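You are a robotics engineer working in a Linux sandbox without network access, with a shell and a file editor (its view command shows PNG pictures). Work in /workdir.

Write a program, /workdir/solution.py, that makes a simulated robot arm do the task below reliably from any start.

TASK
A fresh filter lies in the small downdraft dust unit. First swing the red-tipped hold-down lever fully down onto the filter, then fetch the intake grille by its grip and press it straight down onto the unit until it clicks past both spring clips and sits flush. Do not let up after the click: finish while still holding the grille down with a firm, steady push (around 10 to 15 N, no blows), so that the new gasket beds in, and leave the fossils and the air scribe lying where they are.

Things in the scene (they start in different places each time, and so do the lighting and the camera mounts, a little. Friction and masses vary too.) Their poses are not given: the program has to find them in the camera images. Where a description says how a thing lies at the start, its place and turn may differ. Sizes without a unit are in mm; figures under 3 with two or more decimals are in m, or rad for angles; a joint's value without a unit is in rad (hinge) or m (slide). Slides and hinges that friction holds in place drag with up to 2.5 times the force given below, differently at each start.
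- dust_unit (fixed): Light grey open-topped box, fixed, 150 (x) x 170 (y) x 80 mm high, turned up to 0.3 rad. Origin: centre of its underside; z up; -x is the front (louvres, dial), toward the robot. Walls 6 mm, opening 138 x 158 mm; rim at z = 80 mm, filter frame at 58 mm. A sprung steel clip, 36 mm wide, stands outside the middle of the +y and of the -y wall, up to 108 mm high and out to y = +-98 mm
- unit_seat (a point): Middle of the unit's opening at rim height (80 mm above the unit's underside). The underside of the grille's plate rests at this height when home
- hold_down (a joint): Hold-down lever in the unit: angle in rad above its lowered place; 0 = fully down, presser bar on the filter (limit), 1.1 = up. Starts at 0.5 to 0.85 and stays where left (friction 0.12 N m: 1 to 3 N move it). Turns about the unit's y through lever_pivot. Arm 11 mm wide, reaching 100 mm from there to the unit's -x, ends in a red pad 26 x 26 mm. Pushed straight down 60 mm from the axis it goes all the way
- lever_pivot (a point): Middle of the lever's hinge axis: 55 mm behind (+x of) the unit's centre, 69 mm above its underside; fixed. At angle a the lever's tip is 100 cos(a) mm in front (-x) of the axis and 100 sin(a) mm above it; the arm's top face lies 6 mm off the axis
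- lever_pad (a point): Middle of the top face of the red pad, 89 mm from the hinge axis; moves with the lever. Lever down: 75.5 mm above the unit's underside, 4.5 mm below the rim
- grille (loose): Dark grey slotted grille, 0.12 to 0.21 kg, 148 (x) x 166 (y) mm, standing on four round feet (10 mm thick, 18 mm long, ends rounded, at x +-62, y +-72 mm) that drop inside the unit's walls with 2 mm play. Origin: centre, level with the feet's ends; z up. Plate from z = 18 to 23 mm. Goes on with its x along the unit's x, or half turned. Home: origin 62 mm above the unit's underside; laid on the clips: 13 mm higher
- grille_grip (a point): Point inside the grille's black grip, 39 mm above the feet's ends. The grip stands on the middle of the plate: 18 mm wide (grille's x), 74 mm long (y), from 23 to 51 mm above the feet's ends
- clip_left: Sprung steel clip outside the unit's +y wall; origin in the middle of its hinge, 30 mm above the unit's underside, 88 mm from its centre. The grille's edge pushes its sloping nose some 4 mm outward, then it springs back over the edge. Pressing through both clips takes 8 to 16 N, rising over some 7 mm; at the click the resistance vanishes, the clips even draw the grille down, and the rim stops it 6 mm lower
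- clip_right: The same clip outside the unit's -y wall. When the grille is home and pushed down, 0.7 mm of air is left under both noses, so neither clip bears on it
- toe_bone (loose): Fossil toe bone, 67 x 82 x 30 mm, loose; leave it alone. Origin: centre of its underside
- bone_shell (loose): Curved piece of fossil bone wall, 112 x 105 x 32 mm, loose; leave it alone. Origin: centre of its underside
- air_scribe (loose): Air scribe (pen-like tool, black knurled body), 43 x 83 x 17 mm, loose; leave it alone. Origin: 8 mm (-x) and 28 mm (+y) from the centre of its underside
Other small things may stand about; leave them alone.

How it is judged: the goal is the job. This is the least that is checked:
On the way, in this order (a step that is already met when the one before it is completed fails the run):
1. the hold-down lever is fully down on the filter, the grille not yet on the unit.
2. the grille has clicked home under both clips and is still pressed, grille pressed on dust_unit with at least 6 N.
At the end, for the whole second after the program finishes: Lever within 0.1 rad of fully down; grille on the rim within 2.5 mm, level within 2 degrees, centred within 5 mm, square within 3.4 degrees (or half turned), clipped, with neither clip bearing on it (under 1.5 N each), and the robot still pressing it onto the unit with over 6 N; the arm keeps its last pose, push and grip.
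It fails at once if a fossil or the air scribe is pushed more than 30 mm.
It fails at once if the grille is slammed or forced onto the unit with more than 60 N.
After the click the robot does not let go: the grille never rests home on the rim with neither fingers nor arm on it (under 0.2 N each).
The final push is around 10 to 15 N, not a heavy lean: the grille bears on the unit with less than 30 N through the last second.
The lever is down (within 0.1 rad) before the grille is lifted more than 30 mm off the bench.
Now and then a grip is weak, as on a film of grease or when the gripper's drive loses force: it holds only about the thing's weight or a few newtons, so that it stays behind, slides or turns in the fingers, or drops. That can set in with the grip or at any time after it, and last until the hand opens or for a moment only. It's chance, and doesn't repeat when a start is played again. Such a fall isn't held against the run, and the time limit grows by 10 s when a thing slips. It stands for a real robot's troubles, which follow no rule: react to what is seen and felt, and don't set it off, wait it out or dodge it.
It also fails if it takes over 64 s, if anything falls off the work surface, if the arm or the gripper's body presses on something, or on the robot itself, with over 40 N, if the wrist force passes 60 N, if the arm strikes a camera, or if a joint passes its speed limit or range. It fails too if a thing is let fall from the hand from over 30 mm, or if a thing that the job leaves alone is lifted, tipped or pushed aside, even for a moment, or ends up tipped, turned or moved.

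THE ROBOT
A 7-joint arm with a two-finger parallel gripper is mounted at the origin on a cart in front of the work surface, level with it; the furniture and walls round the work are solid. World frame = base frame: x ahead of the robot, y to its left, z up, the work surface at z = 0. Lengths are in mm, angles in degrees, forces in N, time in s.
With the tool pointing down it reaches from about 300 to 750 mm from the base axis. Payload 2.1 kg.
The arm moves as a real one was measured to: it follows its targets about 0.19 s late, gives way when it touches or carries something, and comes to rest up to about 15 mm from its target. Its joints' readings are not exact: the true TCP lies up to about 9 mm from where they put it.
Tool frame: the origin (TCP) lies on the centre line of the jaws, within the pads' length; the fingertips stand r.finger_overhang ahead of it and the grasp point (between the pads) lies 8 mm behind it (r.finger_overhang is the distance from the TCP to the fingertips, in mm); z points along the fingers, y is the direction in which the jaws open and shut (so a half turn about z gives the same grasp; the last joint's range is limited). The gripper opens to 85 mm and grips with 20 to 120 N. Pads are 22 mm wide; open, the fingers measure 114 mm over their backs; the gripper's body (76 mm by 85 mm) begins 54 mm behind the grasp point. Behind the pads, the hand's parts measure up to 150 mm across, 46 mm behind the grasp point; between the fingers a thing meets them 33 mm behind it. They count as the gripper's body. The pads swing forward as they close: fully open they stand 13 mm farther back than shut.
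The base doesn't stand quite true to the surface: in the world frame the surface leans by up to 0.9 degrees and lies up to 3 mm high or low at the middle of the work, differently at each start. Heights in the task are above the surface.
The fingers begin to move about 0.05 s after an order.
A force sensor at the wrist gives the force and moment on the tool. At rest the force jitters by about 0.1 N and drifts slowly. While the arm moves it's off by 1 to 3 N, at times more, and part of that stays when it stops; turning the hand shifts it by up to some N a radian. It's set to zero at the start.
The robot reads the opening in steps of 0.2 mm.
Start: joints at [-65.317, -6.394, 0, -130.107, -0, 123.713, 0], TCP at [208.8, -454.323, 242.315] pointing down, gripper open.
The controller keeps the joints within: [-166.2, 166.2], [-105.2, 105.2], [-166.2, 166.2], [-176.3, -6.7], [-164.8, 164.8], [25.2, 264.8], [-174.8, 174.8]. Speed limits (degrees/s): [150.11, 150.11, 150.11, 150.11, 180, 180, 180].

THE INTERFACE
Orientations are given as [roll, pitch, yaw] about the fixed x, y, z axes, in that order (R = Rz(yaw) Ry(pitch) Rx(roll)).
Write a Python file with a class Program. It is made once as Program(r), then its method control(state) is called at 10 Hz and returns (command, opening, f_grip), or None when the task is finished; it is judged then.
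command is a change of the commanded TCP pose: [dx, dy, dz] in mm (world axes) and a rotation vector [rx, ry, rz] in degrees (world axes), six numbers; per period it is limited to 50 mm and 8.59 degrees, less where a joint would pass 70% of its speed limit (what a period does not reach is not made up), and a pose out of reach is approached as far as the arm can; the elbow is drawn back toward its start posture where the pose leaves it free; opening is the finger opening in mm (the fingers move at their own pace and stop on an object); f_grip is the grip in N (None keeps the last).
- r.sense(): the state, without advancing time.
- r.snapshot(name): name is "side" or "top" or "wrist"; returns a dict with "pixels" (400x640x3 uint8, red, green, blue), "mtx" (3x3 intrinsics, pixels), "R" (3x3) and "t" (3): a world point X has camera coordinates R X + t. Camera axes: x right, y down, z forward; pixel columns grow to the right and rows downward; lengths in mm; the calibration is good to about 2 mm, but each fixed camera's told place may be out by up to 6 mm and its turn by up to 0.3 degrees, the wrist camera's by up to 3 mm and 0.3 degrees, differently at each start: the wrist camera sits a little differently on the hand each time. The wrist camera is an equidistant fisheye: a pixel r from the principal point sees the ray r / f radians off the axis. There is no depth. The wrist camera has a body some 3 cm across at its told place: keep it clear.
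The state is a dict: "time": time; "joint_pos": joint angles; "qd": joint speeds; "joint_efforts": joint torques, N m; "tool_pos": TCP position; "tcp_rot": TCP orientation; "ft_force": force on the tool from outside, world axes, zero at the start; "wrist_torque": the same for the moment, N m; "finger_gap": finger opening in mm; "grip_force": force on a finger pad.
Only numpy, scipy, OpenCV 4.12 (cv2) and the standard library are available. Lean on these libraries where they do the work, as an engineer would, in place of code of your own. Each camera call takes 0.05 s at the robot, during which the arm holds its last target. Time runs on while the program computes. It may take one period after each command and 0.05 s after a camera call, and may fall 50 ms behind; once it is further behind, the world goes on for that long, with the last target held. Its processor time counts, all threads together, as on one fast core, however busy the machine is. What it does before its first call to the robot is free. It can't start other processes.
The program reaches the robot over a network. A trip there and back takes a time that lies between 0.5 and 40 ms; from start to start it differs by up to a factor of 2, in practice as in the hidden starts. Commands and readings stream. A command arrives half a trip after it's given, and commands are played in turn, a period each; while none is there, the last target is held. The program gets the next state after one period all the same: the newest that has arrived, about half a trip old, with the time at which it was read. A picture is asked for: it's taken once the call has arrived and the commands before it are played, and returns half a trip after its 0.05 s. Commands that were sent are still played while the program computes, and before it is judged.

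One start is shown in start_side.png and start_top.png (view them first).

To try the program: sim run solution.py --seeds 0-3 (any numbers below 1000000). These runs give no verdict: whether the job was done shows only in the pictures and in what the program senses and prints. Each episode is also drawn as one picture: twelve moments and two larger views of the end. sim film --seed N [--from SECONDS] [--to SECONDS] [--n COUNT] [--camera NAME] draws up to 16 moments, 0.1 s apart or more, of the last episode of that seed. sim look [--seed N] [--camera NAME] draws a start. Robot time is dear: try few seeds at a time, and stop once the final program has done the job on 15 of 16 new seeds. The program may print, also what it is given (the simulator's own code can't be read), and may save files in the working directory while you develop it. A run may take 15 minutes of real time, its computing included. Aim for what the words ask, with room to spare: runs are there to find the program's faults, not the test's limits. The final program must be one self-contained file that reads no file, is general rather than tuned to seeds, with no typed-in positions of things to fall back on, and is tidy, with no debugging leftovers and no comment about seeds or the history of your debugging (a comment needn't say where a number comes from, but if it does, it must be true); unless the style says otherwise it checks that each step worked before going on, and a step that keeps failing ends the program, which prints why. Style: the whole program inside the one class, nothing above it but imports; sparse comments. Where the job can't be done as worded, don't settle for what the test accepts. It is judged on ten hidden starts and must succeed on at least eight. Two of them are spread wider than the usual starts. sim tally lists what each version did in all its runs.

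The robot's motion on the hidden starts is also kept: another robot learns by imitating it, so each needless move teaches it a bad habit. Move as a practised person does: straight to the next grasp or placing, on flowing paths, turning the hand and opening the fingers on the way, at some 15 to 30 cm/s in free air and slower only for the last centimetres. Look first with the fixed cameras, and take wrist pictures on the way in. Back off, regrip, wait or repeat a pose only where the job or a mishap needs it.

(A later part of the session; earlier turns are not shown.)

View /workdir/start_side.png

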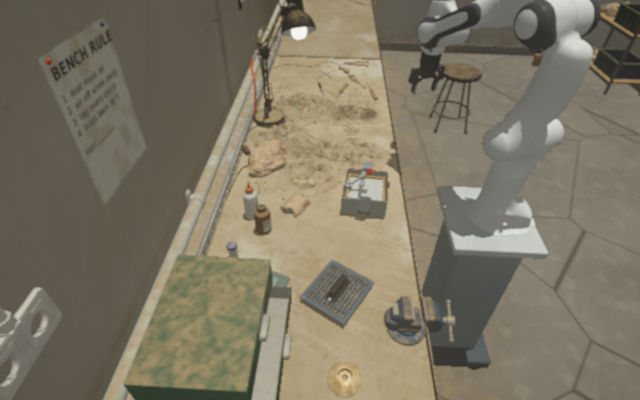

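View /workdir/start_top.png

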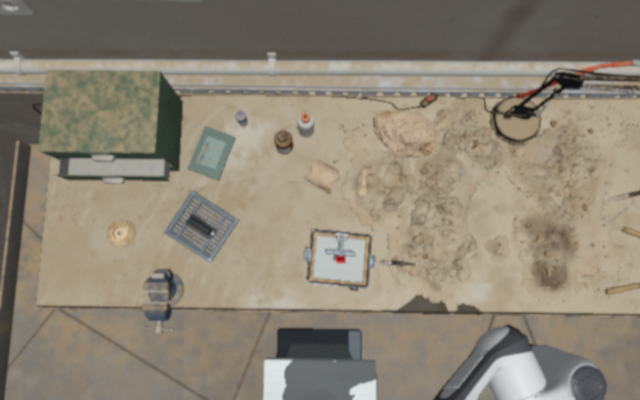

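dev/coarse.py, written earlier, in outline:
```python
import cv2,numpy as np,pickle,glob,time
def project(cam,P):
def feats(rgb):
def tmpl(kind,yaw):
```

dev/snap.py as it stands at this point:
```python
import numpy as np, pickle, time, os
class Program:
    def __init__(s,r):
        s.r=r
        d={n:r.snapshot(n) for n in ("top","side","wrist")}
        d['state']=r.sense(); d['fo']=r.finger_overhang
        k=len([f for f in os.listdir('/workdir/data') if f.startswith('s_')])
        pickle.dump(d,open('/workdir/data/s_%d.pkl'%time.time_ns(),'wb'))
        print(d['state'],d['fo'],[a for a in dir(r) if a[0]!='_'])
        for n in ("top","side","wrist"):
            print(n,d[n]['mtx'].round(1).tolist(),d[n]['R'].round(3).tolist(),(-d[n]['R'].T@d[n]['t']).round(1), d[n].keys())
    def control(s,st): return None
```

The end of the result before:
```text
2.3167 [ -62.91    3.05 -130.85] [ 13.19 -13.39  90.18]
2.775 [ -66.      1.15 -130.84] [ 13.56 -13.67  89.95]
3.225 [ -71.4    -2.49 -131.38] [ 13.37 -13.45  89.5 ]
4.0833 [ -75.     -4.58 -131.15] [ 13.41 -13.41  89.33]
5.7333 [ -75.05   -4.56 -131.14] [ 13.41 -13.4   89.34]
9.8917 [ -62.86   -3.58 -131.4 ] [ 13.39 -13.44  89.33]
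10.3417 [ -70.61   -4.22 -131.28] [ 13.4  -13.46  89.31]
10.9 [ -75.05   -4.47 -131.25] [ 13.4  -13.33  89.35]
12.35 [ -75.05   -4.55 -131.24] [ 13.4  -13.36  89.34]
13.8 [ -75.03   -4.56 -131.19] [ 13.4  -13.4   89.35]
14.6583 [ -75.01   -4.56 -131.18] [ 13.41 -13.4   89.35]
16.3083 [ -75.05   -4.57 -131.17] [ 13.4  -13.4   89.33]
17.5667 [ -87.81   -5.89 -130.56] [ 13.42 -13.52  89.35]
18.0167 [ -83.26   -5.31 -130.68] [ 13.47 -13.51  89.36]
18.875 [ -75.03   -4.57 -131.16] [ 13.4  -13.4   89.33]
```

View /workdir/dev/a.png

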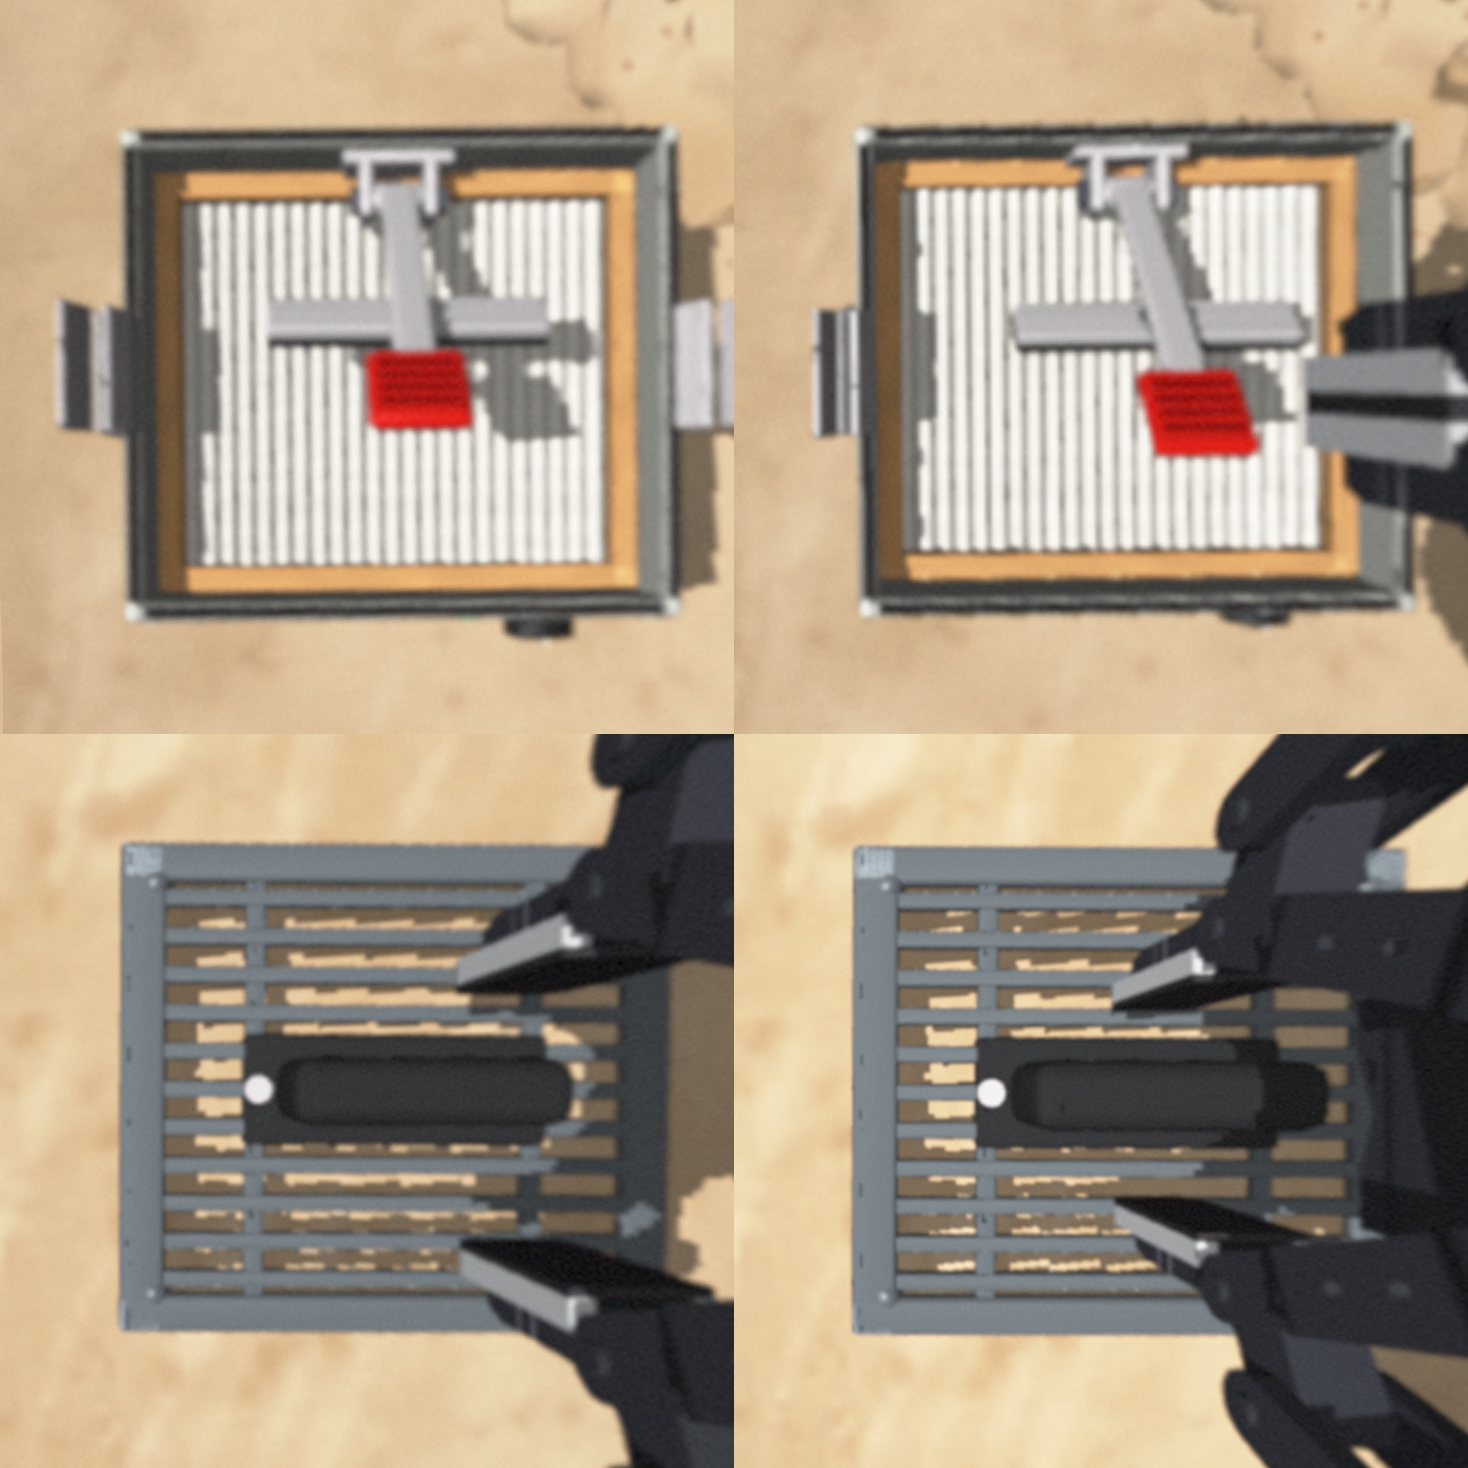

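```bash
cd /workdir; cat > dev/fit.py <<'E'
import sys; sys.path.insert(0,'dev')
from coarse import *
from scipy.spatial.transform import Rotation as Rot
from scipy.optimize import least_squares
from scipy.ndimage import gaussian_filter1d
def rot(p): return cv2.Rodrigues(np.radians([p[3],p[4],0.]))[0]@cv2.Rodrigues(np.radians([0.,0,p[5]]))[0]
def outline(hx,hy,z,sign,g,skipx=0,skipy=0):
    rows=[]
    for s in(1,-1):
        rows+=[(s*hx,y,z,s,0,0,sign,g) for y in np.linspace(8-hy,hy-8,24) if abs(y)>=skipy]
        rows+=[(x,s*hy,z,0,s,0,sign,g) for x in np.linspace(8-hx,hx-8,24) if abs(x)>=skipx]
    return np.array(rows,float)
def edges(kind,eye):
    if kind=='grille':
        E=outline(74,83,23,1,0); E[((eye-E[:,:3])*E[:,3:6]).sum(1)>0,2]=18; return E
    a=outline(75,85,80,1,0,24); a[((eye-a[:,:3])*a[:,3:6]).sum(1)>0,2]=0
    b=np.vstack([outline(69,79,58,-1,1,0,24),outline(60,70,58,1,2,0,24)])
    b=b[((eye-b[:,:3])*b[:,3:6]).sum(1)<np.where(b[:,7]==1,0,80)]
    return np.vstack([a,b])
def prof(cam,F,E,p,s):
    P=(E[:,None,:3]+s[None,:,None]*E[:,None,3:6])@rot(p).T+p[:3]
    uv=project(cam,P).astype(np.float32)
    v=cv2.remap(F,uv,None,cv2.INTER_LINEAR,borderMode=cv2.BORDER_REPLICATE)
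    g=np.gradient(v,s,axis=1)*E[:,6:7]
    u,w=uv[...,0],uv[...,1]
    ok=(u>2)&(u<637)&(w>2)&(w<236+.25*np.maximum(abs(u-310)-80,0))
    return g*ok,ok
def fit(cam,kind,p0,sig,dbg=None):
    f=cv2.GaussianBlur(cam['pixels'],(0,0),.7).astype(np.float32); F=(f[...,0]-f[...,2])/(f[...,0]+f[...,2]+30)
    p=np.array(p0,float); eye=-cam['R'].T@cam['t']
    E=edges(kind,rot(p).T@(eye-p[:3])); s=np.arange(-28,28.1,1.); best=-1
    for dy in np.arange(-6,7,2):
        q=p+[0,0,0,0,0,dy]; g,ok=prof(cam,F,E,q,s); g=gaussian_filter1d(np.clip(g,-.04,.04),1.5,axis=1)
        v=[g[E[:,3+k]>0].sum(0)+g[E[:,3+k]<0].sum(0)[::-1] for k in(0,1)]
        sc=v[0].max()+v[1].max()
        if sc>best: best=sc; q[:3]+=rot(q)@[s[v[0].argmax()],s[v[1].argmax()],0]; pb=q
    p=pb
    for reach in(6,3,2):
        E=edges(kind,rot(p).T@(eye-p[:3])); s=np.arange(-reach-.5,reach+.6,.5)
        g,ok=prof(cam,F,E,p,s); k=g[:,1:-1].argmax(1)+1; i=np.arange(len(E))
        a,b,c=g[i,k-1],g[i,k],g[i,k+1]; good=ok.all(1)&(b>.012)&(b>=a)&(b>=c)
        off=s[k]+.25*(a-c)/np.minimum(a-2*b+c,-1e-9)
        G=E[good]; R=rot(p); X=(G[:,:3]+off[good,None]*G[:,3:6])@R.T+p[:3]
        n=np.cross(X-eye,np.cross([0,0,1],G[:,3:6])@R.T); n/=np.linalg.norm(n,axis=1)[:,None]
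        res=lambda q: ((G[:,:3]@rot(q).T+q[:3]-eye)*n).sum(1)
        def cost(q):
            r=res(q); return np.r_[r/np.sqrt(np.hypot(r,reach/6)*reach/6)/1.5,(q-p0)/sig]
        p=least_squares(cost,p,method='lm',max_nfev=60).x
    r=res(p); inl=abs(r)<1
    if dbg is not None:
        for (u,v),o in zip(project(cam,X),inl): cv2.circle(dbg,(int(u),int(v)),1,(0,255,0) if o else (0,0,255),-1)
    sg=np.sign((n*(G[:,3:6]@R.T)).sum(1))
    return p,inl.sum(),ok.all(1).sum(),[round(float(np.median((r*sg)[G[:,7]==j])),2) for j in np.unique(G[:,7])],r[inl].std()
if __name__=='__main__':
    np.set_printoptions(precision=2,suppress=True,linewidth=200)
    log,pics=pickle.load(open(sorted(glob.glob('data/e_*'))[-1],'rb'))
    W=[p for p in pics if p['name']=='wrist']; I=[]
    for i,c in enumerate(W):
        d=c['pixels'][...,::-1].copy(); I.append(d); t=time.time()
        if i<5: o=fit(c,'unit',np.array([488,0,0,0,0,-6.]),np.array([20,20,10,1,1,5]),d)
        elif i<11: o=fit(c,'grille',np.array([544,300,0,0,0,-6.]),np.array([20,20,10,1,1,5]),d)
        else:
            tp=-c['R'].T@c['t']+[8,-75,-131-46]; o=fit(c,'grille',np.r_[tp,0,0,-6],np.array([20,20,10,5,5,5]),d)
        e=c['R']@(o[0][:3])+c['t']
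        print(i,*o,e,'%.3f'%(time.time()-t))
    cv2.imwrite('dev/a.png',np.vstack([np.hstack([I[j] for j in J]) for J in((1,3,4),(6,10,14))]))
E
python3 dev/fit.py
```

View /workdir/dev/a.png

```text
0 [484.01  -9.63  -7.88   0.17   0.05  -5.41] 127 164 [0.1, 0.12, -0.11] 0.3852835157404828 [  98.64 -161.5   340.19] 0.051
1 [485.9  -10.1   -6.89   0.2   -0.34  -5.46] 204 240 [0.57, -0.63, -0.14] 0.5046994812935514 [ 39.1  -88.89 366.43] 0.049
2 [486.92 -11.87  -5.81  -0.53  -0.65  -5.43] 127 164 [0.93, -0.41, -0.43] 0.5842589964385092 [ 10.86 -33.82 381.24] 0.049
3 [486.94 -11.7   -5.66  -0.8   -0.64  -5.42] 99 132 [0.73, -0.91, -0.08] 0.47589714408022254 [  5.98 -25.24 383.05] 0.044
4 [486.03  -8.86  -7.84   0.99  -0.15  -5.32] 99 106 [0.45, -0.85, -0.07] 0.4634339415506171 [  1.93  -9.67 327.74] 0.046
5 [547.61 290.66  -3.18   0.14  -0.02  -6.35] 96 96 [0.04] 0.34535380043077063 [ 11.45 -83.3  307.66] 0.026
6 [548.55 290.22  -4.44   0.41  -0.04  -6.37] 65 65 [0.03] 0.16696779827407718 [  7.25 -20.57 325.48] 0.019
7 [548.62 289.66  -4.41   0.31  -0.03  -6.4 ] 62 62 [0.01] 0.14673500902391137 [  3.12 -10.86 327.2 ] 0.018
8 [546.91 290.67  -3.36   0.25  -0.03  -6.28] 53 53 [0.01] 0.07178761179447693 [  4.66   9.41 242.14] 0.018
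9 [546.02 291.2   -2.53   0.16  -0.02  -6.19] 48 48 [0.01] 0.05202044562911692 [  0.61  23.4  195.52] 0.017
10 [544.52 291.75  -2.28   0.16  -0.02  -6.04] 48 48 [0.01] 0.049259624087983685 [ -1.91  23.25 195.76] 0.016
11 [552.65 295.7  121.79   1.47   0.44  -6.65] 48 48 [-0.0] 0.07790370366510417 [ -1.58  22.92 196.1 ] 0.017
12 [519.45 110.43 133.44  -0.26   0.29  -6.78] 48 48 [0.01] 0.04060081264801433 [ -2.12  23.06 195.97] 0.016
13 [497.64  30.62 139.49   0.53   0.19  -6.95] 48 48 [0.0] 0.054559764257468425 [ -2.2   23.07 195.92] 0.017
14 [487.94  -4.13 142.2    0.93   0.11  -6.95] 48 48 [0.01] 0.17113866362023966 [ -2.22  23.08 195.81] 0.017
```

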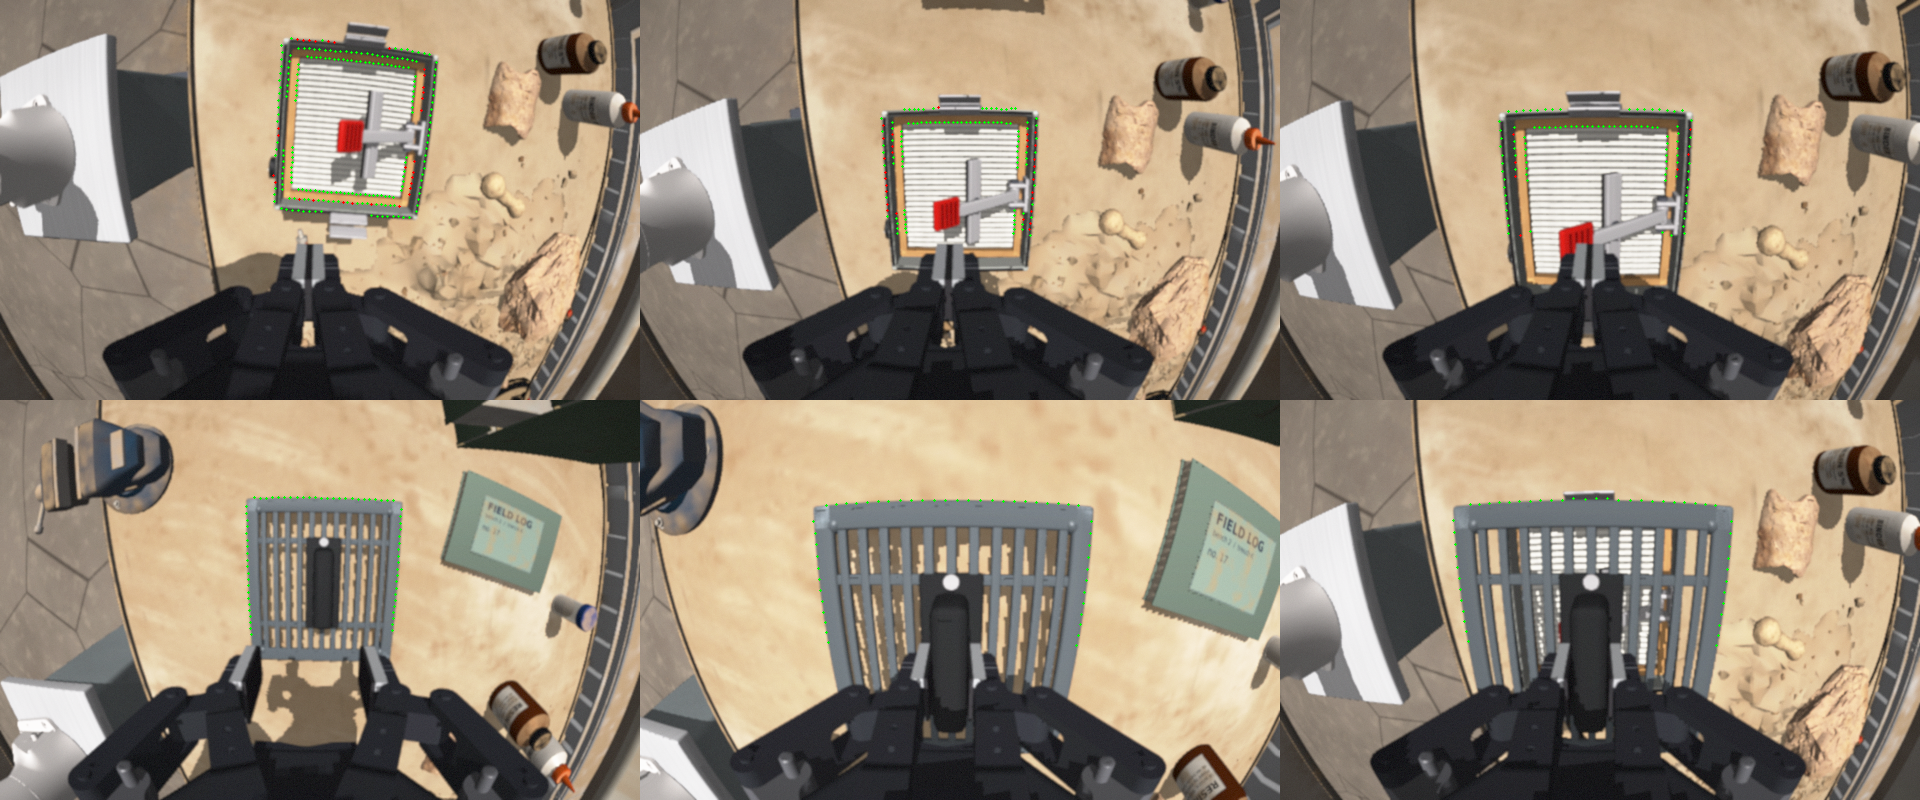

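```bash
cd /workdir; python3 - <<'E'
s=open('dev/fit.py').read()
s=s.replace("        g,ok=prof(cam,F,E,p,s); k=","        g,ok=prof(cam,F if reach>2 else (f[...,0]-f[...,2])/250,E,p,s); k=")
s=s.replace("good=ok.all(1)&(b>.012)","good=ok.all(1)&(b>(.012 if reach>2 else .006))")
s=s.replace("print(i,*o,e,","print(i,*o,o[0][:3]+rot(o[0])@[0,0,80 if i<5 else 23],")
open('dev/fit.py','w').write(s)
E
python3 dev/fit.py
```

```text
0 [483.81  -9.99  -5.36  -0.12   0.18  -5.43] 146 164 [0.14, 0.47, -0.14] 0.4564717209684095 [484.06  -9.82  74.64] 0.042
1 [486.91 -10.39  -6.07   0.1   -1.17  -5.42] 238 240 [0.11, 0.02, -0.25] 0.363304658097474 [485.28 -10.52  73.92] 0.040
2 [487.02 -11.52  -5.61  -0.23  -0.72  -5.48] 160 164 [0.14, 0.3, -0.55] 0.4627200413358826 [486.02 -11.2   74.38] 0.034
3 [486.75 -11.73  -5.52  -0.62  -0.4   -5.4 ] 129 132 [0.13, -0.02, -0.13] 0.284563459600453 [486.19 -10.86  74.47] 0.035
4 [485.92  -9.39  -6.51   0.55  -0.17  -5.33] 106 106 [0.1, 0.08, -0.16] 0.22955000526422095 [485.69 -10.16  73.49] 0.031
5 [547.67 290.77  -2.59   0.09  -0.47  -6.36] 96 96 [0.03] 0.2343743396737658 [547.48 290.74  20.41] 0.021
6 [548.51 290.36  -2.99   0.25  -0.    -6.38] 65 65 [-0.02] 0.12298754730123514 [548.51 290.25  20.01] 0.019
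7 [548.63 289.88  -3.09   0.27  -0.03  -6.41] 62 62 [0.01] 0.13530029923751083 [548.62 289.77  19.91] 0.019
8 [546.95 290.84  -2.61   0.22  -0.02  -6.27] 53 53 [0.0] 0.08192210857066021 [546.94 290.75  20.39] 0.018
9 [546.03 291.32  -2.1    0.13  -0.01  -6.19] 48 48 [0.01] 0.05858725482828729 [546.02 291.26  20.9 ] 0.017
10 [544.53 291.86  -1.83   0.1   -0.01  -6.03] 48 48 [0.02] 0.04887841327889454 [544.53 291.82  21.17] 0.018
11 [552.56 295.72 122.34   1.06   0.19  -6.64] 48 48 [0.01] 0.05493617899378808 [552.64 295.29 145.33] 0.017
12 [519.48 110.54 134.    -0.41   0.31  -6.78] 48 48 [0.0] 0.05050364149244295 [519.6  110.7  156.99] 0.018
13 [497.67  30.73 140.03   0.42   0.23  -6.96] 48 48 [0.0] 0.05600721366034939 [497.77  30.56 163.03] 0.018
14 [487.97  -4.   142.81   0.83   0.17  -6.97] 48 48 [0.01] 0.08706632263496865 [488.04  -4.34 165.81] 0.018
```

```bash
cd /workdir; cat > solution.py <<'E'
import cv2
import numpy as np
from scipy.ndimage import gaussian_filter1d
from scipy.optimize import least_squares


class Program:
    """Lower the hold-down lever, clip the grille onto the dust unit and keep pressing it.

    A pose is [x, y, z, tilt about x, tilt about y, yaw] in mm and degrees.
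    The hand's pose has no tilt when the fingers point straight down.
    """

    class Failure(Exception):
        pass

    PERIOD = 0.1
    LAG = 0.27
    TRAVEL = 280.0
    TURN = 70.0
    WRIST_RANGE = 163.0
    CELL = 4.0
    HOME_Z = 62.0
    CARRY_Z = 135.0
    GRIP_Z = 37.0
    GRIP_OPENING = 46.0
    GRIP_FORCE = 60.0
    CLICK_FORCE = 25.0
    HOLD_FORCE = 12.5
    ATTEMPTS = 4

    def __init__(self, r):
        cv2.setNumThreads(1)
        self.r = r
        self.templates = {
            "unit": [(a, self.template("unit", a)) for a in np.arange(-40, 41, 5.0)],
            "grille": [(a, self.template("grille", a)) for a in np.arange(-90, 90, 6.0)],
        }
        self.opening = 85.0
        self.steps = self.job()

    def control(self, state):
        self.state = state
        try:
            return next(self.steps), self.opening, self.GRIP_FORCE
        except StopIteration:
            return None
        except self.Failure as why:
            print("Stopped:", why)
            return None

    # The job

    def job(self):
        top = self.picture("top")
        self.start_motion()
        self.unit = self.find(top, "unit", 0.0)
        grille = self.find(top, "grille", 0.0)
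        if self.unit is None or grille is None:
            raise self.Failure("the top camera does not show both the unit and the grille")
        self.unit_yaw = min(
            self.hand_yaws(self.unit),
            key=lambda a: abs(a - self.goal[5]) + 2 * min(abs(b - a) for b in self.hand_yaws(grille)))

        yield from self.lower_lever()
        for _ in range(self.ATTEMPTS):
            if (yield from self.grasp(grille)) and (yield from self.carry()) and (yield from self.seat()):
                return
            grille = yield from self.recover()
        raise self.Failure("the grille could not be brought home")

    def lower_lever(self):
        self.opening = 0.0
        hover = np.r_[self.place(self.unit, [0, 0, 235]), 0, 0, self.unit_yaw]
        yield from self.glide(hover, self.TRAVEL)
        for _ in range(self.ATTEMPTS):
            yield from self.arrive(45.0)
            view = self.picture("wrist")
            unit = self.fit(view, "unit", self.unit, 1.0)
            angle = None if unit is None else self.lever_angle(view, unit)
            if angle is not None:
                self.unit = unit
                if (yield from self.swing_lever(angle)):
                    return
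            yield from self.glide(hover, 200.0)
            yield from self.arrive(10.0)
        raise self.Failure("the lever could not be seen or pushed fully down")

    def on_pad(self, angle, above=0.0):
        """Hand pose with the front edge of the shut fingertips on the middle of the red pad."""
        tcp = self.pad(angle) + [7.0, 0, self.r.finger_overhang + above]
        return np.r_[self.place(self.unit, tcp), 0, 0, self.unit_yaw]

    def swing_lever(self, angle):
        rest = self.state["ft_force"][2]
        yield from self.glide(self.on_pad(angle, 15.0), 180.0)
        for a in np.linspace(angle, 0.0, 4):
            if not (yield from self.glide(self.on_pad(a), 70.0, limit=rest + 15.0)):
                return False
        for _ in range(30):
            push = self.state["ft_force"][2] - rest
            height = self.hand()[2] - self.on_pad(0.0)[2]
            if push > 6.0 and height < 8.0 or push > 15.0 or height < -10.0:
                break
            if height < 10.0:
                self.shift([0, 0, -1.2, 0, 0, 0])
            yield from self.tick(track=[1, 1, 0, 1, 1, 1])
        unit = self.fit(self.picture("wrist"), "unit", self.unit, 1.0)
        if unit is None:
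            return False
        self.unit = unit
        # The lever's stop also tells how far the fingertips are from where the camera puts them.
        self.touch_offset = self.hand()[2] - self.on_pad(0.0)[2]
        return push > 6.0 and abs(self.touch_offset) < 6.0

    def grasp(self, grille):
        yaw = min(self.hand_yaws(grille), key=lambda a: abs(a - self.unit_yaw))
        self.grille = grille = np.r_[grille[:5], yaw + 90.0]

        def above(height):
            tcp = [0, 0, self.GRIP_Z + self.touch_offset + height]
            return self.compose(self.grille, np.r_[tcp, 0, 0, -90.0])

        if np.linalg.norm(self.goal[:2] - grille[:2]) > 30.0:
            clear = max(self.unit[2] + 160.0, self.goal[2])
            yield from self.glide(np.r_[self.goal[:2], clear, self.goal[3:]], 220.0)
            self.opening = self.GRIP_OPENING
            yield from self.glide(above(110.0), self.TRAVEL)
        self.opening = self.GRIP_OPENING
        for height, speed in ((60.0, 140.0), (25.0, 90.0)):
            yield from self.glide(above(height), speed)
            seen = self.fit(self.picture("wrist"), "grille", self.grille, 2.0)
            if seen is not None:
                self.grille = seen
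        if seen is None:
            return False

        rest = self.state["ft_force"][2]
        yield from self.glide(above(0.0), 50.0, limit=rest + 8.0)
        for _ in range(15):
            if self.hand()[2] - above(0.0)[2] < 2.0 or self.state["ft_force"][2] > rest + 5.0:
                break
            yield from self.tick()
        self.opening = 0.0
        for _ in range(10):
            yield from self.tick(track=0)
            if self.state["grip_force"] > 0.5 * self.GRIP_FORCE:
                break
        self.in_hand = self.relative(self.hand(), self.grille)
        return self.holding() and self.look_at_hand() is not None

    def home(self, above=0.0):
        return np.r_[self.place(self.unit, [0, 0, self.HOME_Z + above]), self.unit[3:5],
                     self.nearest(self.unit[5], self.unit_yaw + 90.0, 180.0)]

    def bring(self, grille, speed, limit=np.inf):
        """Glide so that the held grille goes to a pose; False if it is lost or meets something."""
        hand = self.compose(grille, self.relative(self.in_hand, np.zeros(6)))
        return (yield from self.glide(hand, speed, limit, keep=self.holding))

    def carry(self):
        start = self.held()
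        off = self.relative(self.home(), start)
        if np.hypot(*off[:2]) < 4.0 and off[2] < 16.0 and abs(off[5]) < 3.0:
            self.rest_force = self.state["ft_force"].copy()
            self.rest_torque = self.state["wrist_torque"].copy()
            return True

        # Rise on a slant only as far as the grille stays clear of the unit.
        over = self.home(self.CARRY_Z - self.HOME_Z)
        way = over - start
        distance = np.hypot(*way[:2])
        top = start + way * np.clip(distance - 250.0, 0.0, 100.0) / max(distance, 1.0)
        top[2] = max(over[2], start[2] + 50.0)
        if not (yield from self.bring(start + [0, 0, 50, 0, 0, 0], 130.0)):
            return False
        if not (yield from self.bring(top, 200.0)):
            return False
        slip = self.look_at_hand()
        if slip is None or slip > 4.0:
            if slip is not None:
                yield from self.set_down(start)
            return False
        if not (yield from self.bring(over, 240.0)):
            return False
        self.look_at_hand()
        return (yield from self.bring(self.home(45.0), 90.0))

    def set_down(self, pose):
        rest = self.state["ft_force"][2]
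        yield from self.bring(pose + [0, 0, 12, 0, 0, 0], 150.0, rest + 6.0)
        yield from self.bring(pose, 50.0, rest + 6.0)
        yield from self.arrive(3.0)

    def seat(self):
        for _ in range(self.ATTEMPTS):
            if self.relative(self.home(), self.held())[2] > 17.0:
                if not (yield from self.enter()):
                    return False
            if (yield from self.press()):
                return True
            if not self.holding():
                return False
            if self.relative(self.home(), self.held())[2] < 10.0:
                raise self.Failure("the grille is under a clip but will not come flush")
            yield from self.bring(self.home(40.0), 60.0)
            yield from self.arrive(8.0)
        raise self.Failure("the grille will not go past the rim and the clips")

    def enter(self):
        """Lower the feet to the rim, no faster than the arm comes into line."""
        if self.look_at_hand() is None or not (yield from self.bring(self.home(32.0), 60.0)):
            return False
        loads = []
        for _ in range(40):
            off = self.relative(self.home(), self.held())
            loads.append(np.r_[self.state["ft_force"], self.state["wrist_torque"]])
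            if off[2] < 22.0 or not self.holding():
                break
            if off[2] > 28.0 or np.hypot(*off[:2]) < 1.5:
                self.shift([0, 0, -2.0, 0, 0, 0])
            yield from self.tick(track=[1, 1, 0, 1, 1, 1])
        self.rest_force, self.rest_torque = np.split(np.median(loads[-8:], axis=0), 2)
        return self.holding()

    def press(self):
        """Push through the clips, then settle on the holding force; True once it is seen flush."""
        stalled = steady = 0
        for _ in range(120):
            if not self.holding():
                return False
            force = self.state["ft_force"] - self.rest_force
            torque = self.state["wrist_torque"] - self.rest_torque
            clicked = self.relative(self.home(), self.held())[2] < 3.5
            lack = (self.HOLD_FORCE if clicked else self.CLICK_FORCE) - force[2]
            step = np.zeros(6)
            step[2] = -np.clip(0.15 * lack, -1.5, 1.5)
            touching = force[2] > 3.0
            if touching:
                step[:2] = 0.1 * (force[:2] - np.clip(force[:2], -1.5, 1.5))
            if clicked:
                step[3:5] = 0.3 * (torque[:2] - np.clip(torque[:2], -0.2, 0.2))
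            self.shift(step)
            yield from self.tick(track=0 if touching or clicked else [1, 1, 0, 1, 1, 1])

            steady = steady + 1 if clicked and abs(lack) < 1.2 else 0
            stalled = stalled + 1 if not clicked and lack < 3.0 else 0
            if steady >= 6 or stalled >= 8:
                slip = self.look_at_hand()
                off = self.relative(self.home(), self.held())
                if off[2] < 3.5 and np.hypot(*off[3:5]) < 2.5 and np.hypot(*off[:2]) < 5.0 and steady:
                    return True
                if stalled and not (slip and slip > 2.0):
                    return False
                stalled = steady = 0
        return False

    def recover(self):
        """Let go and find where the grille lies now."""
        self.halt()
        self.opening = self.GRIP_OPENING
        for _ in range(4):
            yield from self.tick()
        grille = self.fit(self.picture("wrist"), "grille", self.grille, 2.0)
        if grille is not None:
            return grille
        raise self.Failure("the grille is lost")

    def holding(self):
        return 13.0 < self.state["finger_gap"] < 23.0

    def held(self):
        return self.compose(self.hand(), self.in_hand)

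    def look_at_hand(self):
        """Measure the grille's pose in the hand; return how far it has moved there, None if unseen."""
        view = self.picture("wrist")
        hand = self.compose(self.camera_pose(view), self.mount)
        seen = self.fit(view, "grille", self.compose(hand, self.in_hand), 5.0)
        if seen is None:
            return None
        before, self.in_hand = self.in_hand, self.relative(hand, seen)
        return np.linalg.norm(self.in_hand - before)

    def hand_yaws(self, thing):
        """Yaws with the jaws along the thing's x that the last joint can reach."""
        bearing = np.degrees(np.arctan2(thing[1], thing[0]))
        yaws = thing[5] + 90.0 + 180.0 * np.arange(-3, 3)
        return yaws[abs(bearing - yaws) < self.WRIST_RANGE]

    # Motion

    def start_motion(self):
        view = self.picture("wrist")
        self.state = self.r.sense()
        self.goal = np.zeros(6)
        self.goal = self.hand()
        self.mount = self.relative(self.camera_pose(view), self.goal)
        self.command = self.goal.copy()
        self.trail = np.tile(self.goal, (4, 1))
        self.history = [np.r_[self.state["time"], self.goal]]
        self.trim = np.zeros(6)

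    def hand(self):
        roll, pitch, yaw = self.state["tcp_rot"]
        turn = self.spin([0, 0, yaw]) @ self.spin([0, pitch, 0]) @ self.spin([roll + 180.0, 0, 0])
        return self.pose(turn, self.state["tool_pos"], self.goal[5])

    def tick(self, track=1):
        """One period: smooth the goal, trim out the arm's sag and friction on the tracked axes."""
        now = self.state["time"]
        past = np.array(self.history[-8:])
        due = np.array([np.interp(now - self.LAG, past[:, 0], axis) for axis in past[:, 1:].T])
        error = due - self.hand()
        pace = (past[-1, 1:] - past[max(len(past) - 6, 0), 1:]) / (5 * self.PERIOD)
        # Error along a fast move is mostly lag, so it is left out.
        error[:3] -= pace[:3] * (error[:3] @ pace[:3]) / (pace[:3] @ pace[:3] + 30.0 ** 2)
        error[5] /= 1 + (pace[5] / 5.0) ** 2
        bound = np.array([25, 25, 25, 4, 4, 4])
        self.trim = np.clip(self.trim + 0.2 * error * track, -bound, bound)

        self.trail = np.vstack([self.trail[1:], self.goal])
        smooth = self.trail.mean(axis=0)
        self.history.append(np.r_[now, smooth])
        before, self.command = self.command, smooth + self.trim
        turn = cv2.Rodrigues(self.rotation(self.command) @ self.rotation(before).T)[0].ravel()
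        yield np.r_[self.command[:3] - before[:3], np.degrees(turn)]

    def glide(self, target, speed, limit=np.inf, keep=None):
        """Run the goal straight to the target; successive glides blend into one path."""
        way = target - self.goal
        duration = max(np.linalg.norm(way[:3]) / speed, np.linalg.norm(way[3:]) / self.TURN)
        count = max(int(round(duration / self.PERIOD)), 1)
        for _ in range(count):
            force = self.state["ft_force"]
            if np.linalg.norm(force) > 35.0 and way @ np.r_[force, 0, 0, 0] < 0:
                raise self.Failure("the hand ran into something")
            if force[2] > limit or keep is not None and not keep():
                self.halt()
                return False
            self.goal = self.goal + way / count
            yield from self.tick(track=1 if abs(force[2]) < 6.0 else 0)
        return True

    def arrive(self, within):
        for _ in range(15):
            if np.linalg.norm(self.hand()[:3] - self.goal[:3]) < within:
                return
            yield from self.tick()

    def shift(self, step):
        self.goal = self.goal + step
        self.trail = self.trail + step

    def halt(self):
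        self.goal = self.trail.mean(axis=0)
        self.trail[:] = self.goal

    # Poses

    @staticmethod
    def spin(vector):
        return cv2.Rodrigues(np.radians(np.asarray(vector, float)))[0]

    @staticmethod
    def nearest(angle, to, period=360.0):
        return angle + period * round((to - angle) / period)

    def rotation(self, pose):
        return self.spin([pose[3], pose[4], 0]) @ self.spin([0, 0, pose[5]])

    def pose(self, turn, position, yaw_near):
        x, y, z = turn[:, 2]
        lean = np.hypot(x, y)
        tilt = np.array([-y, x, 0]) * np.degrees(np.arctan2(lean, z)) / max(lean, 1e-9)
        flat = self.spin(tilt).T @ turn
        yaw = np.degrees(np.arctan2(flat[1, 0], flat[0, 0]))
        return np.r_[position, tilt[:2], self.nearest(yaw, yaw_near)]

    def place(self, pose, points):
        return np.asarray(points, float) @ self.rotation(pose).T + pose[:3]

    def compose(self, a, b):
        return self.pose(self.rotation(a) @ self.rotation(b), self.place(a, b[:3]), a[5] + b[5])

    def relative(self, a, b):
        back = self.rotation(a).T
        return self.pose(back @ self.rotation(b), back @ (b[:3] - a[:3]), b[5] - a[5])

    # Vision

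    def picture(self, name):
        view = dict(self.r.snapshot(name))
        view["eye"] = -view["R"].T @ view["t"]
        view["wrist"] = name == "wrist"
        return view

    def camera_pose(self, view):
        return self.pose(view["R"].T * [1, -1, -1], view["eye"], self.goal[5] + 90.0)

    @staticmethod
    def project(view, points):
        p = points @ view["R"].T + view["t"]
        if view["wrist"]:
            radius = np.maximum(np.hypot(p[..., :1], p[..., 1:2]), 1e-9)
            ray = p[..., :2] * np.arctan2(radius, p[..., 2:]) / radius
        else:
            ray = p[..., :2] / p[..., 2:]
        return (ray * np.diag(view["mtx"])[:2] + view["mtx"][:2, 2]).astype(np.float32)

    @staticmethod
    def features(rgb):
        f = rgb.astype(np.float32) + 8
        return np.dstack([3 * (f[..., 0] - f[..., 2]) / (f[..., 0] + f[..., 2]), np.log(f.mean(axis=2))])

    def template(self, kind, yaw):
        """The thing from above, as rectangles (centre x, half sizes, colour) on the bench's colour."""
        layers = {
            "unit": [(0, 18, 97, (150, 150, 155)), (0, 76, 86, (100, 100, 98)), (0, 68, 78, (215, 170, 110)),
                     (0, 59, 69, (200, 200, 195)), (-10, 11, 13, (200, 30, 30))],
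            "grille": [(0, 74, 83, (110, 117, 122)), (0, 62, 71, (118, 114, 108)), (0, 11, 37, (40, 40, 40))],
        }[kind]
        axis = np.arange(-29, 29.1, 0.5) * self.CELL
        grid = np.dstack(np.meshgrid(axis, axis, indexing="ij")) @ self.spin([0, 0, yaw])[:2, :2]
        image = np.full(grid.shape[:2] + (3,), (185, 168, 135), np.uint8)
        for centre, half_x, half_y, colour in layers:
            image[(abs(grid[..., 0] - centre) < half_x) & (abs(grid[..., 1]) < half_y)] = colour
        return self.features(cv2.GaussianBlur(image, (0, 0), 1.5)[::2, ::2])

    def find(self, view, kind, z):
        """Rough pose of a thing standing at height z anywhere within reach, or None."""
        face, least = {"unit": (70.0, 0.38), "grille": (25.0, 0.55)}[kind]
        x, y = np.meshgrid(np.arange(160, 900, self.CELL), np.arange(-600, 760, self.CELL), indexing="ij")
        pixels = self.project(view, np.dstack([x, y, np.full_like(x, z + face)]))
        plan = self.features(cv2.remap(view["pixels"], pixels, None, cv2.INTER_LINEAR,
                                       borderMode=cv2.BORDER_REPLICATE))
        found = None
        for yaw, template in self.templates[kind]:
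            _, score, _, (j, i) = cv2.minMaxLoc(cv2.matchTemplate(plan, template, cv2.TM_CCOEFF_NORMED))
            if score > least:
                middle = (i + len(template) // 2, j + len(template) // 2)
                least, found = score, np.array([x[middle], y[middle], z, 0, 0, yaw])
        return found

    @staticmethod
    def outline(half_x, half_y, z, sign, skip_x=0.0, skip_y=0.0):
        """Points on a rectangle: position, outward normal, +1 if the warm colour lies outside."""
        rows = []
        for s in (1, -1):
            rows += [(s * half_x, y, z, s, 0, 0, sign)
                     for y in np.linspace(8 - half_y, half_y - 8, 24) if abs(y) >= skip_y]
            rows += [(x, s * half_y, z, 0, s, 0, sign)
                     for x in np.linspace(8 - half_x, half_x - 8, 24) if abs(x) >= skip_x]
        return np.array(rows, float)

    def edges(self, kind, eye):
        """The borders between warm and grey colours that show from the eye (in the thing's frame)."""
        def faces_eye(edge):
            return ((eye - edge[:, :3]) * edge[:, 3:6]).sum(axis=1) > 0

        if kind == "grille":
            plate = self.outline(74, 83, 23, 1)
            plate[faces_eye(plate), 2] = 18
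            return plate
        rim = self.outline(75, 85, 80, 1, skip_x=24)
        rim[faces_eye(rim), 2] = 0
        frame = self.outline(69, 79, 58, -1, skip_y=24)
        return np.vstack([rim, frame[~faces_eye(frame)], self.outline(60, 70, 58, 1, skip_y=24)])

    def slopes(self, view, image, edges, pose, offsets):
        """Image gradient across each edge point, and where it is in view above the fingers."""
        points = edges[:, None, :3] + offsets[:, None] * edges[:, None, 3:6]
        pixels = self.project(view, self.place(pose, points))
        u, v = pixels[..., 0], pixels[..., 1]
        free = (u > 2) & (u < 637) & (v > 2) & (v < 236 + 0.25 * np.maximum(abs(u - 310) - 80, 0))
        values = cv2.remap(image, pixels, None, cv2.INTER_LINEAR, borderMode=cv2.BORDER_REPLICATE)
        return np.gradient(values, offsets, axis=1) * edges[:, 6:] * free, free.all(axis=1)

    def fit(self, view, kind, guess, tilt_spread):
        """Pose of a thing from its edges in a wrist picture, or None if they do not match."""
        pose, share = self.match(view, kind, guess, tilt_spread)
        return pose if share > 0.6 else None

    def match(self, view, kind, guess, tilt_spread):
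        rgb = cv2.GaussianBlur(view["pixels"], (0, 0), 0.7).astype(np.float32)
        warmth = rgb[..., 0] - rgb[..., 2]
        tint = warmth / (rgb[..., 0] + rgb[..., 2] + 30)
        eye = view["eye"]
        edges = self.edges(kind, self.rotation(guess).T @ (eye - guess[:3]))

        # Opposite sides vote together for a shift along each axis.
        offsets, best = np.arange(-28.0, 28.5), -np.inf
        for turn in range(-6, 7, 3):
            trial = guess + [0, 0, 0, 0, 0, turn]
            slope = self.slopes(view, tint, edges, trial, offsets)[0]
            slope = gaussian_filter1d(np.clip(slope, -0.04, 0.04), 2.0, axis=1)
            along_x, along_y = (slope[n > 0].sum(axis=0) + slope[n < 0].sum(axis=0)[::-1] for n in edges[:, 3:5].T)
            if along_x.max() + along_y.max() > best:
                best = along_x.max() + along_y.max()
                pose = self.compose(trial, np.r_[offsets[[along_x.argmax(), along_y.argmax()]], 0, 0, 0, 0])

        # Tint ignores shadows; the plain colour difference then places each edge without bias.
        spread = np.array([20, 20, 15, tilt_spread, tilt_spread, 6])
        for reach, image, least in ((9, tint, 0.012), (4, tint, 0.012), (2, warmth, 1.5)):
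            edges = self.edges(kind, self.rotation(pose).T @ (eye - pose[:3]))
            offsets = np.arange(-reach - 0.5, reach + 0.6, 0.5)
            slope, free = self.slopes(view, image, edges, pose, offsets)
            peak = slope[:, 1:-1].argmax(axis=1) + 1
            a, b, c = (slope[np.arange(len(edges)), peak + k] for k in (-1, 0, 1))
            good = free & (b > least) & (b >= a) & (b >= c)
            if good.sum() < 20:
                return pose, 0.0
            offset = offsets[peak] + 0.25 * (a - c) / np.minimum(a - 2 * b + c, -1e-9)
            points, outward = edges[good, :3], edges[good, 3:6]
            rays = self.place(pose, points + offset[good, None] * outward) - eye
            normals = np.cross(rays, np.cross([0, 0, 1], outward) @ self.rotation(pose).T)
            normals /= np.linalg.norm(normals, axis=1, keepdims=True)

            def misses(p):
                return ((self.place(p, points) - eye) * normals).sum(axis=1)

            def cost(p):
                miss, scale = misses(p), reach / 6
                return np.r_[miss / np.sqrt(np.hypot(miss, scale) * scale) / 1.5, (p - guess) / spread]

            pose = least_squares(cost, pose, method="lm", max_nfev=60).x
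        matched = abs(misses(pose)) < 1.0
        sides = sum((outward[matched] @ n > 0.5).sum() >= 5 for n in np.vstack([np.eye(3), -np.eye(3)]))
        return pose, matched.sum() / free.sum() * (sides >= 3)

    @staticmethod
    def pad(angle):
        c, s = np.cos(angle), np.sin(angle)
        return np.array([55 - 89 * c + 6.5 * s, 0, 69 + 89 * s + 6.5 * c])

    def lever_angle(self, view, unit):
        """The angle at which the pad's top face best covers red pixels, or None."""
        red, green, blue = view["pixels"].astype(np.float32).transpose(2, 0, 1)
        mask = ((red > 2 * green + 15) & (red > 2 * blue + 15)).astype(np.float32)
        along, across = (g.reshape(-1, 1) for g in np.meshgrid(*[np.linspace(-12, 12, 9)] * 2))
        angles = np.arange(0.0, 1.11, 0.02)
        faces = [self.pad(a) + along * [-np.cos(a), 0, np.sin(a)] + across * [0, 1, 0] for a in angles]
        pixels = self.project(view, self.place(unit, faces))
        cover = cv2.remap(mask, pixels, None, cv2.INTER_LINEAR).mean(axis=1)
        return angles[cover > 0.95 * cover.max()].mean() if cover.max() > 0.5 else None
E
cat > dev/wrap.py <<'E'

import pickle, time
class Program(Base):
    def __init__(s,r):
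        s.log=[]; s.pics=[]; s.ev=[]; super().__init__(r)
    def picture(s,n):
        v=super().picture(n); v['time']=s.state['time']; v['name']=n; v['fits']=[]; s.pics.append(v); return v
    def match(s,v,k,g,t):
        o=super().match(v,k,g,t); v['fits'].append((k,g.copy(),t,o)); return o
    def lever_angle(s,v,u):
        a=super().lever_angle(v,u); s.ev.append('lever %s'%a); return a
    def control(s,st):
        try: o=super().control(st)
        except Exception:
            import traceback; traceback.print_exc(); o=None
        g=s.steps; names=[]
        while g is not None and g.gi_frame is not None: names.append(g.gi_frame.f_code.co_name); g=g.gi_yieldfrom
        off=s.relative(s.home(),s.held()) if hasattr(s,'in_hand') else np.zeros(6)
        s.log.append(dict(st=st,hand=s.hand(),goal=s.goal.copy(),cmd=s.command.copy(),trim=s.trim.copy(),ph='/'.join(n for n in names[1:] if n!='tick'),off=off,ih=getattr(s,'in_hand',None)))
        if o is None:
            fn='/workdir/data/r_%d.pkl'%time.time_ns()
            pickle.dump((s.log,s.pics),open(fn,'wb'))
            np.set_printoptions(precision=1,suppress=True,linewidth=200)
            ph=[]
            for l in s.log:
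                p=l['ph'].split('/')[0]
                if not ph or ph[-1][0]!=p: ph.append((p,l['st']['time']))
            print(fn,s.ev,' '.join('%s@%.1f'%p for p in ph))
            print('unit',s.unit,'yaw %.0f touch %.1f'%(s.unit_yaw,getattr(s,'touch_offset',99)),'inhand',getattr(s,'in_hand',None),'q7max %.0f'%max(abs(l['st']['joint_pos'][6]) for l in s.log))
            print('end off',off,'F',st['ft_force']-getattr(s,'rest_force',0),'rest',getattr(s,'rest_force',0),'M',(st['wrist_torque']-getattr(s,'rest_torque',0)).round(2).tolist(),'shares',[round(float(f[3][1]),2) for v in s.pics for f in v['fits']][:24])
        return o
E
cat > dev/go.sh <<'E'
#!/bin/bash
cd /workdir; sed 's/^class Program:/class Base:/' solution.py > dev/run.py; cat dev/wrap.py $2 >> dev/run.py; sim run dev/run.py --seeds $1
E
cat > dev/l.py <<'E'
import pickle,glob,sys,numpy as np
f=sys.argv[1]; f=f if '/' in f else sorted(glob.glob('data/r_*'))[int(f)]
log,pics=pickle.load(open(f,'rb')); t0,t1=(float(a) for a in sys.argv[2:4])
F=lambda a:' '.join('%6.1f'%x for x in a)
for l in log:
    s=l['st']
    if t0<=s['time']<=t1: print('%5.2f %-24s H%s |e%s |F%s |M %s |g %.1f %.0f'%(s['time'],l['ph'][-24:],F(l['off'] if l['ph'][:4] in('seat','carr') else l['hand']),F((l['cmd']-l['hand'])[:3]),F(s['ft_force']),' '.join('%5.2f'%x for x in s['wrist_torque']),s['finger_gap'],s['grip_force']))
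for v in pics:
    for k,g,t,o in v['fits']:
        if t0<=v['time']<=t1: print('%.2f'%v['time'],k,F(o[0]),'%.2f'%o[1],'eye',F(v['eye']))
E
chmod +x dev/go.sh; dev/go.sh 2; python3 dev/l.py -1 2 99
```

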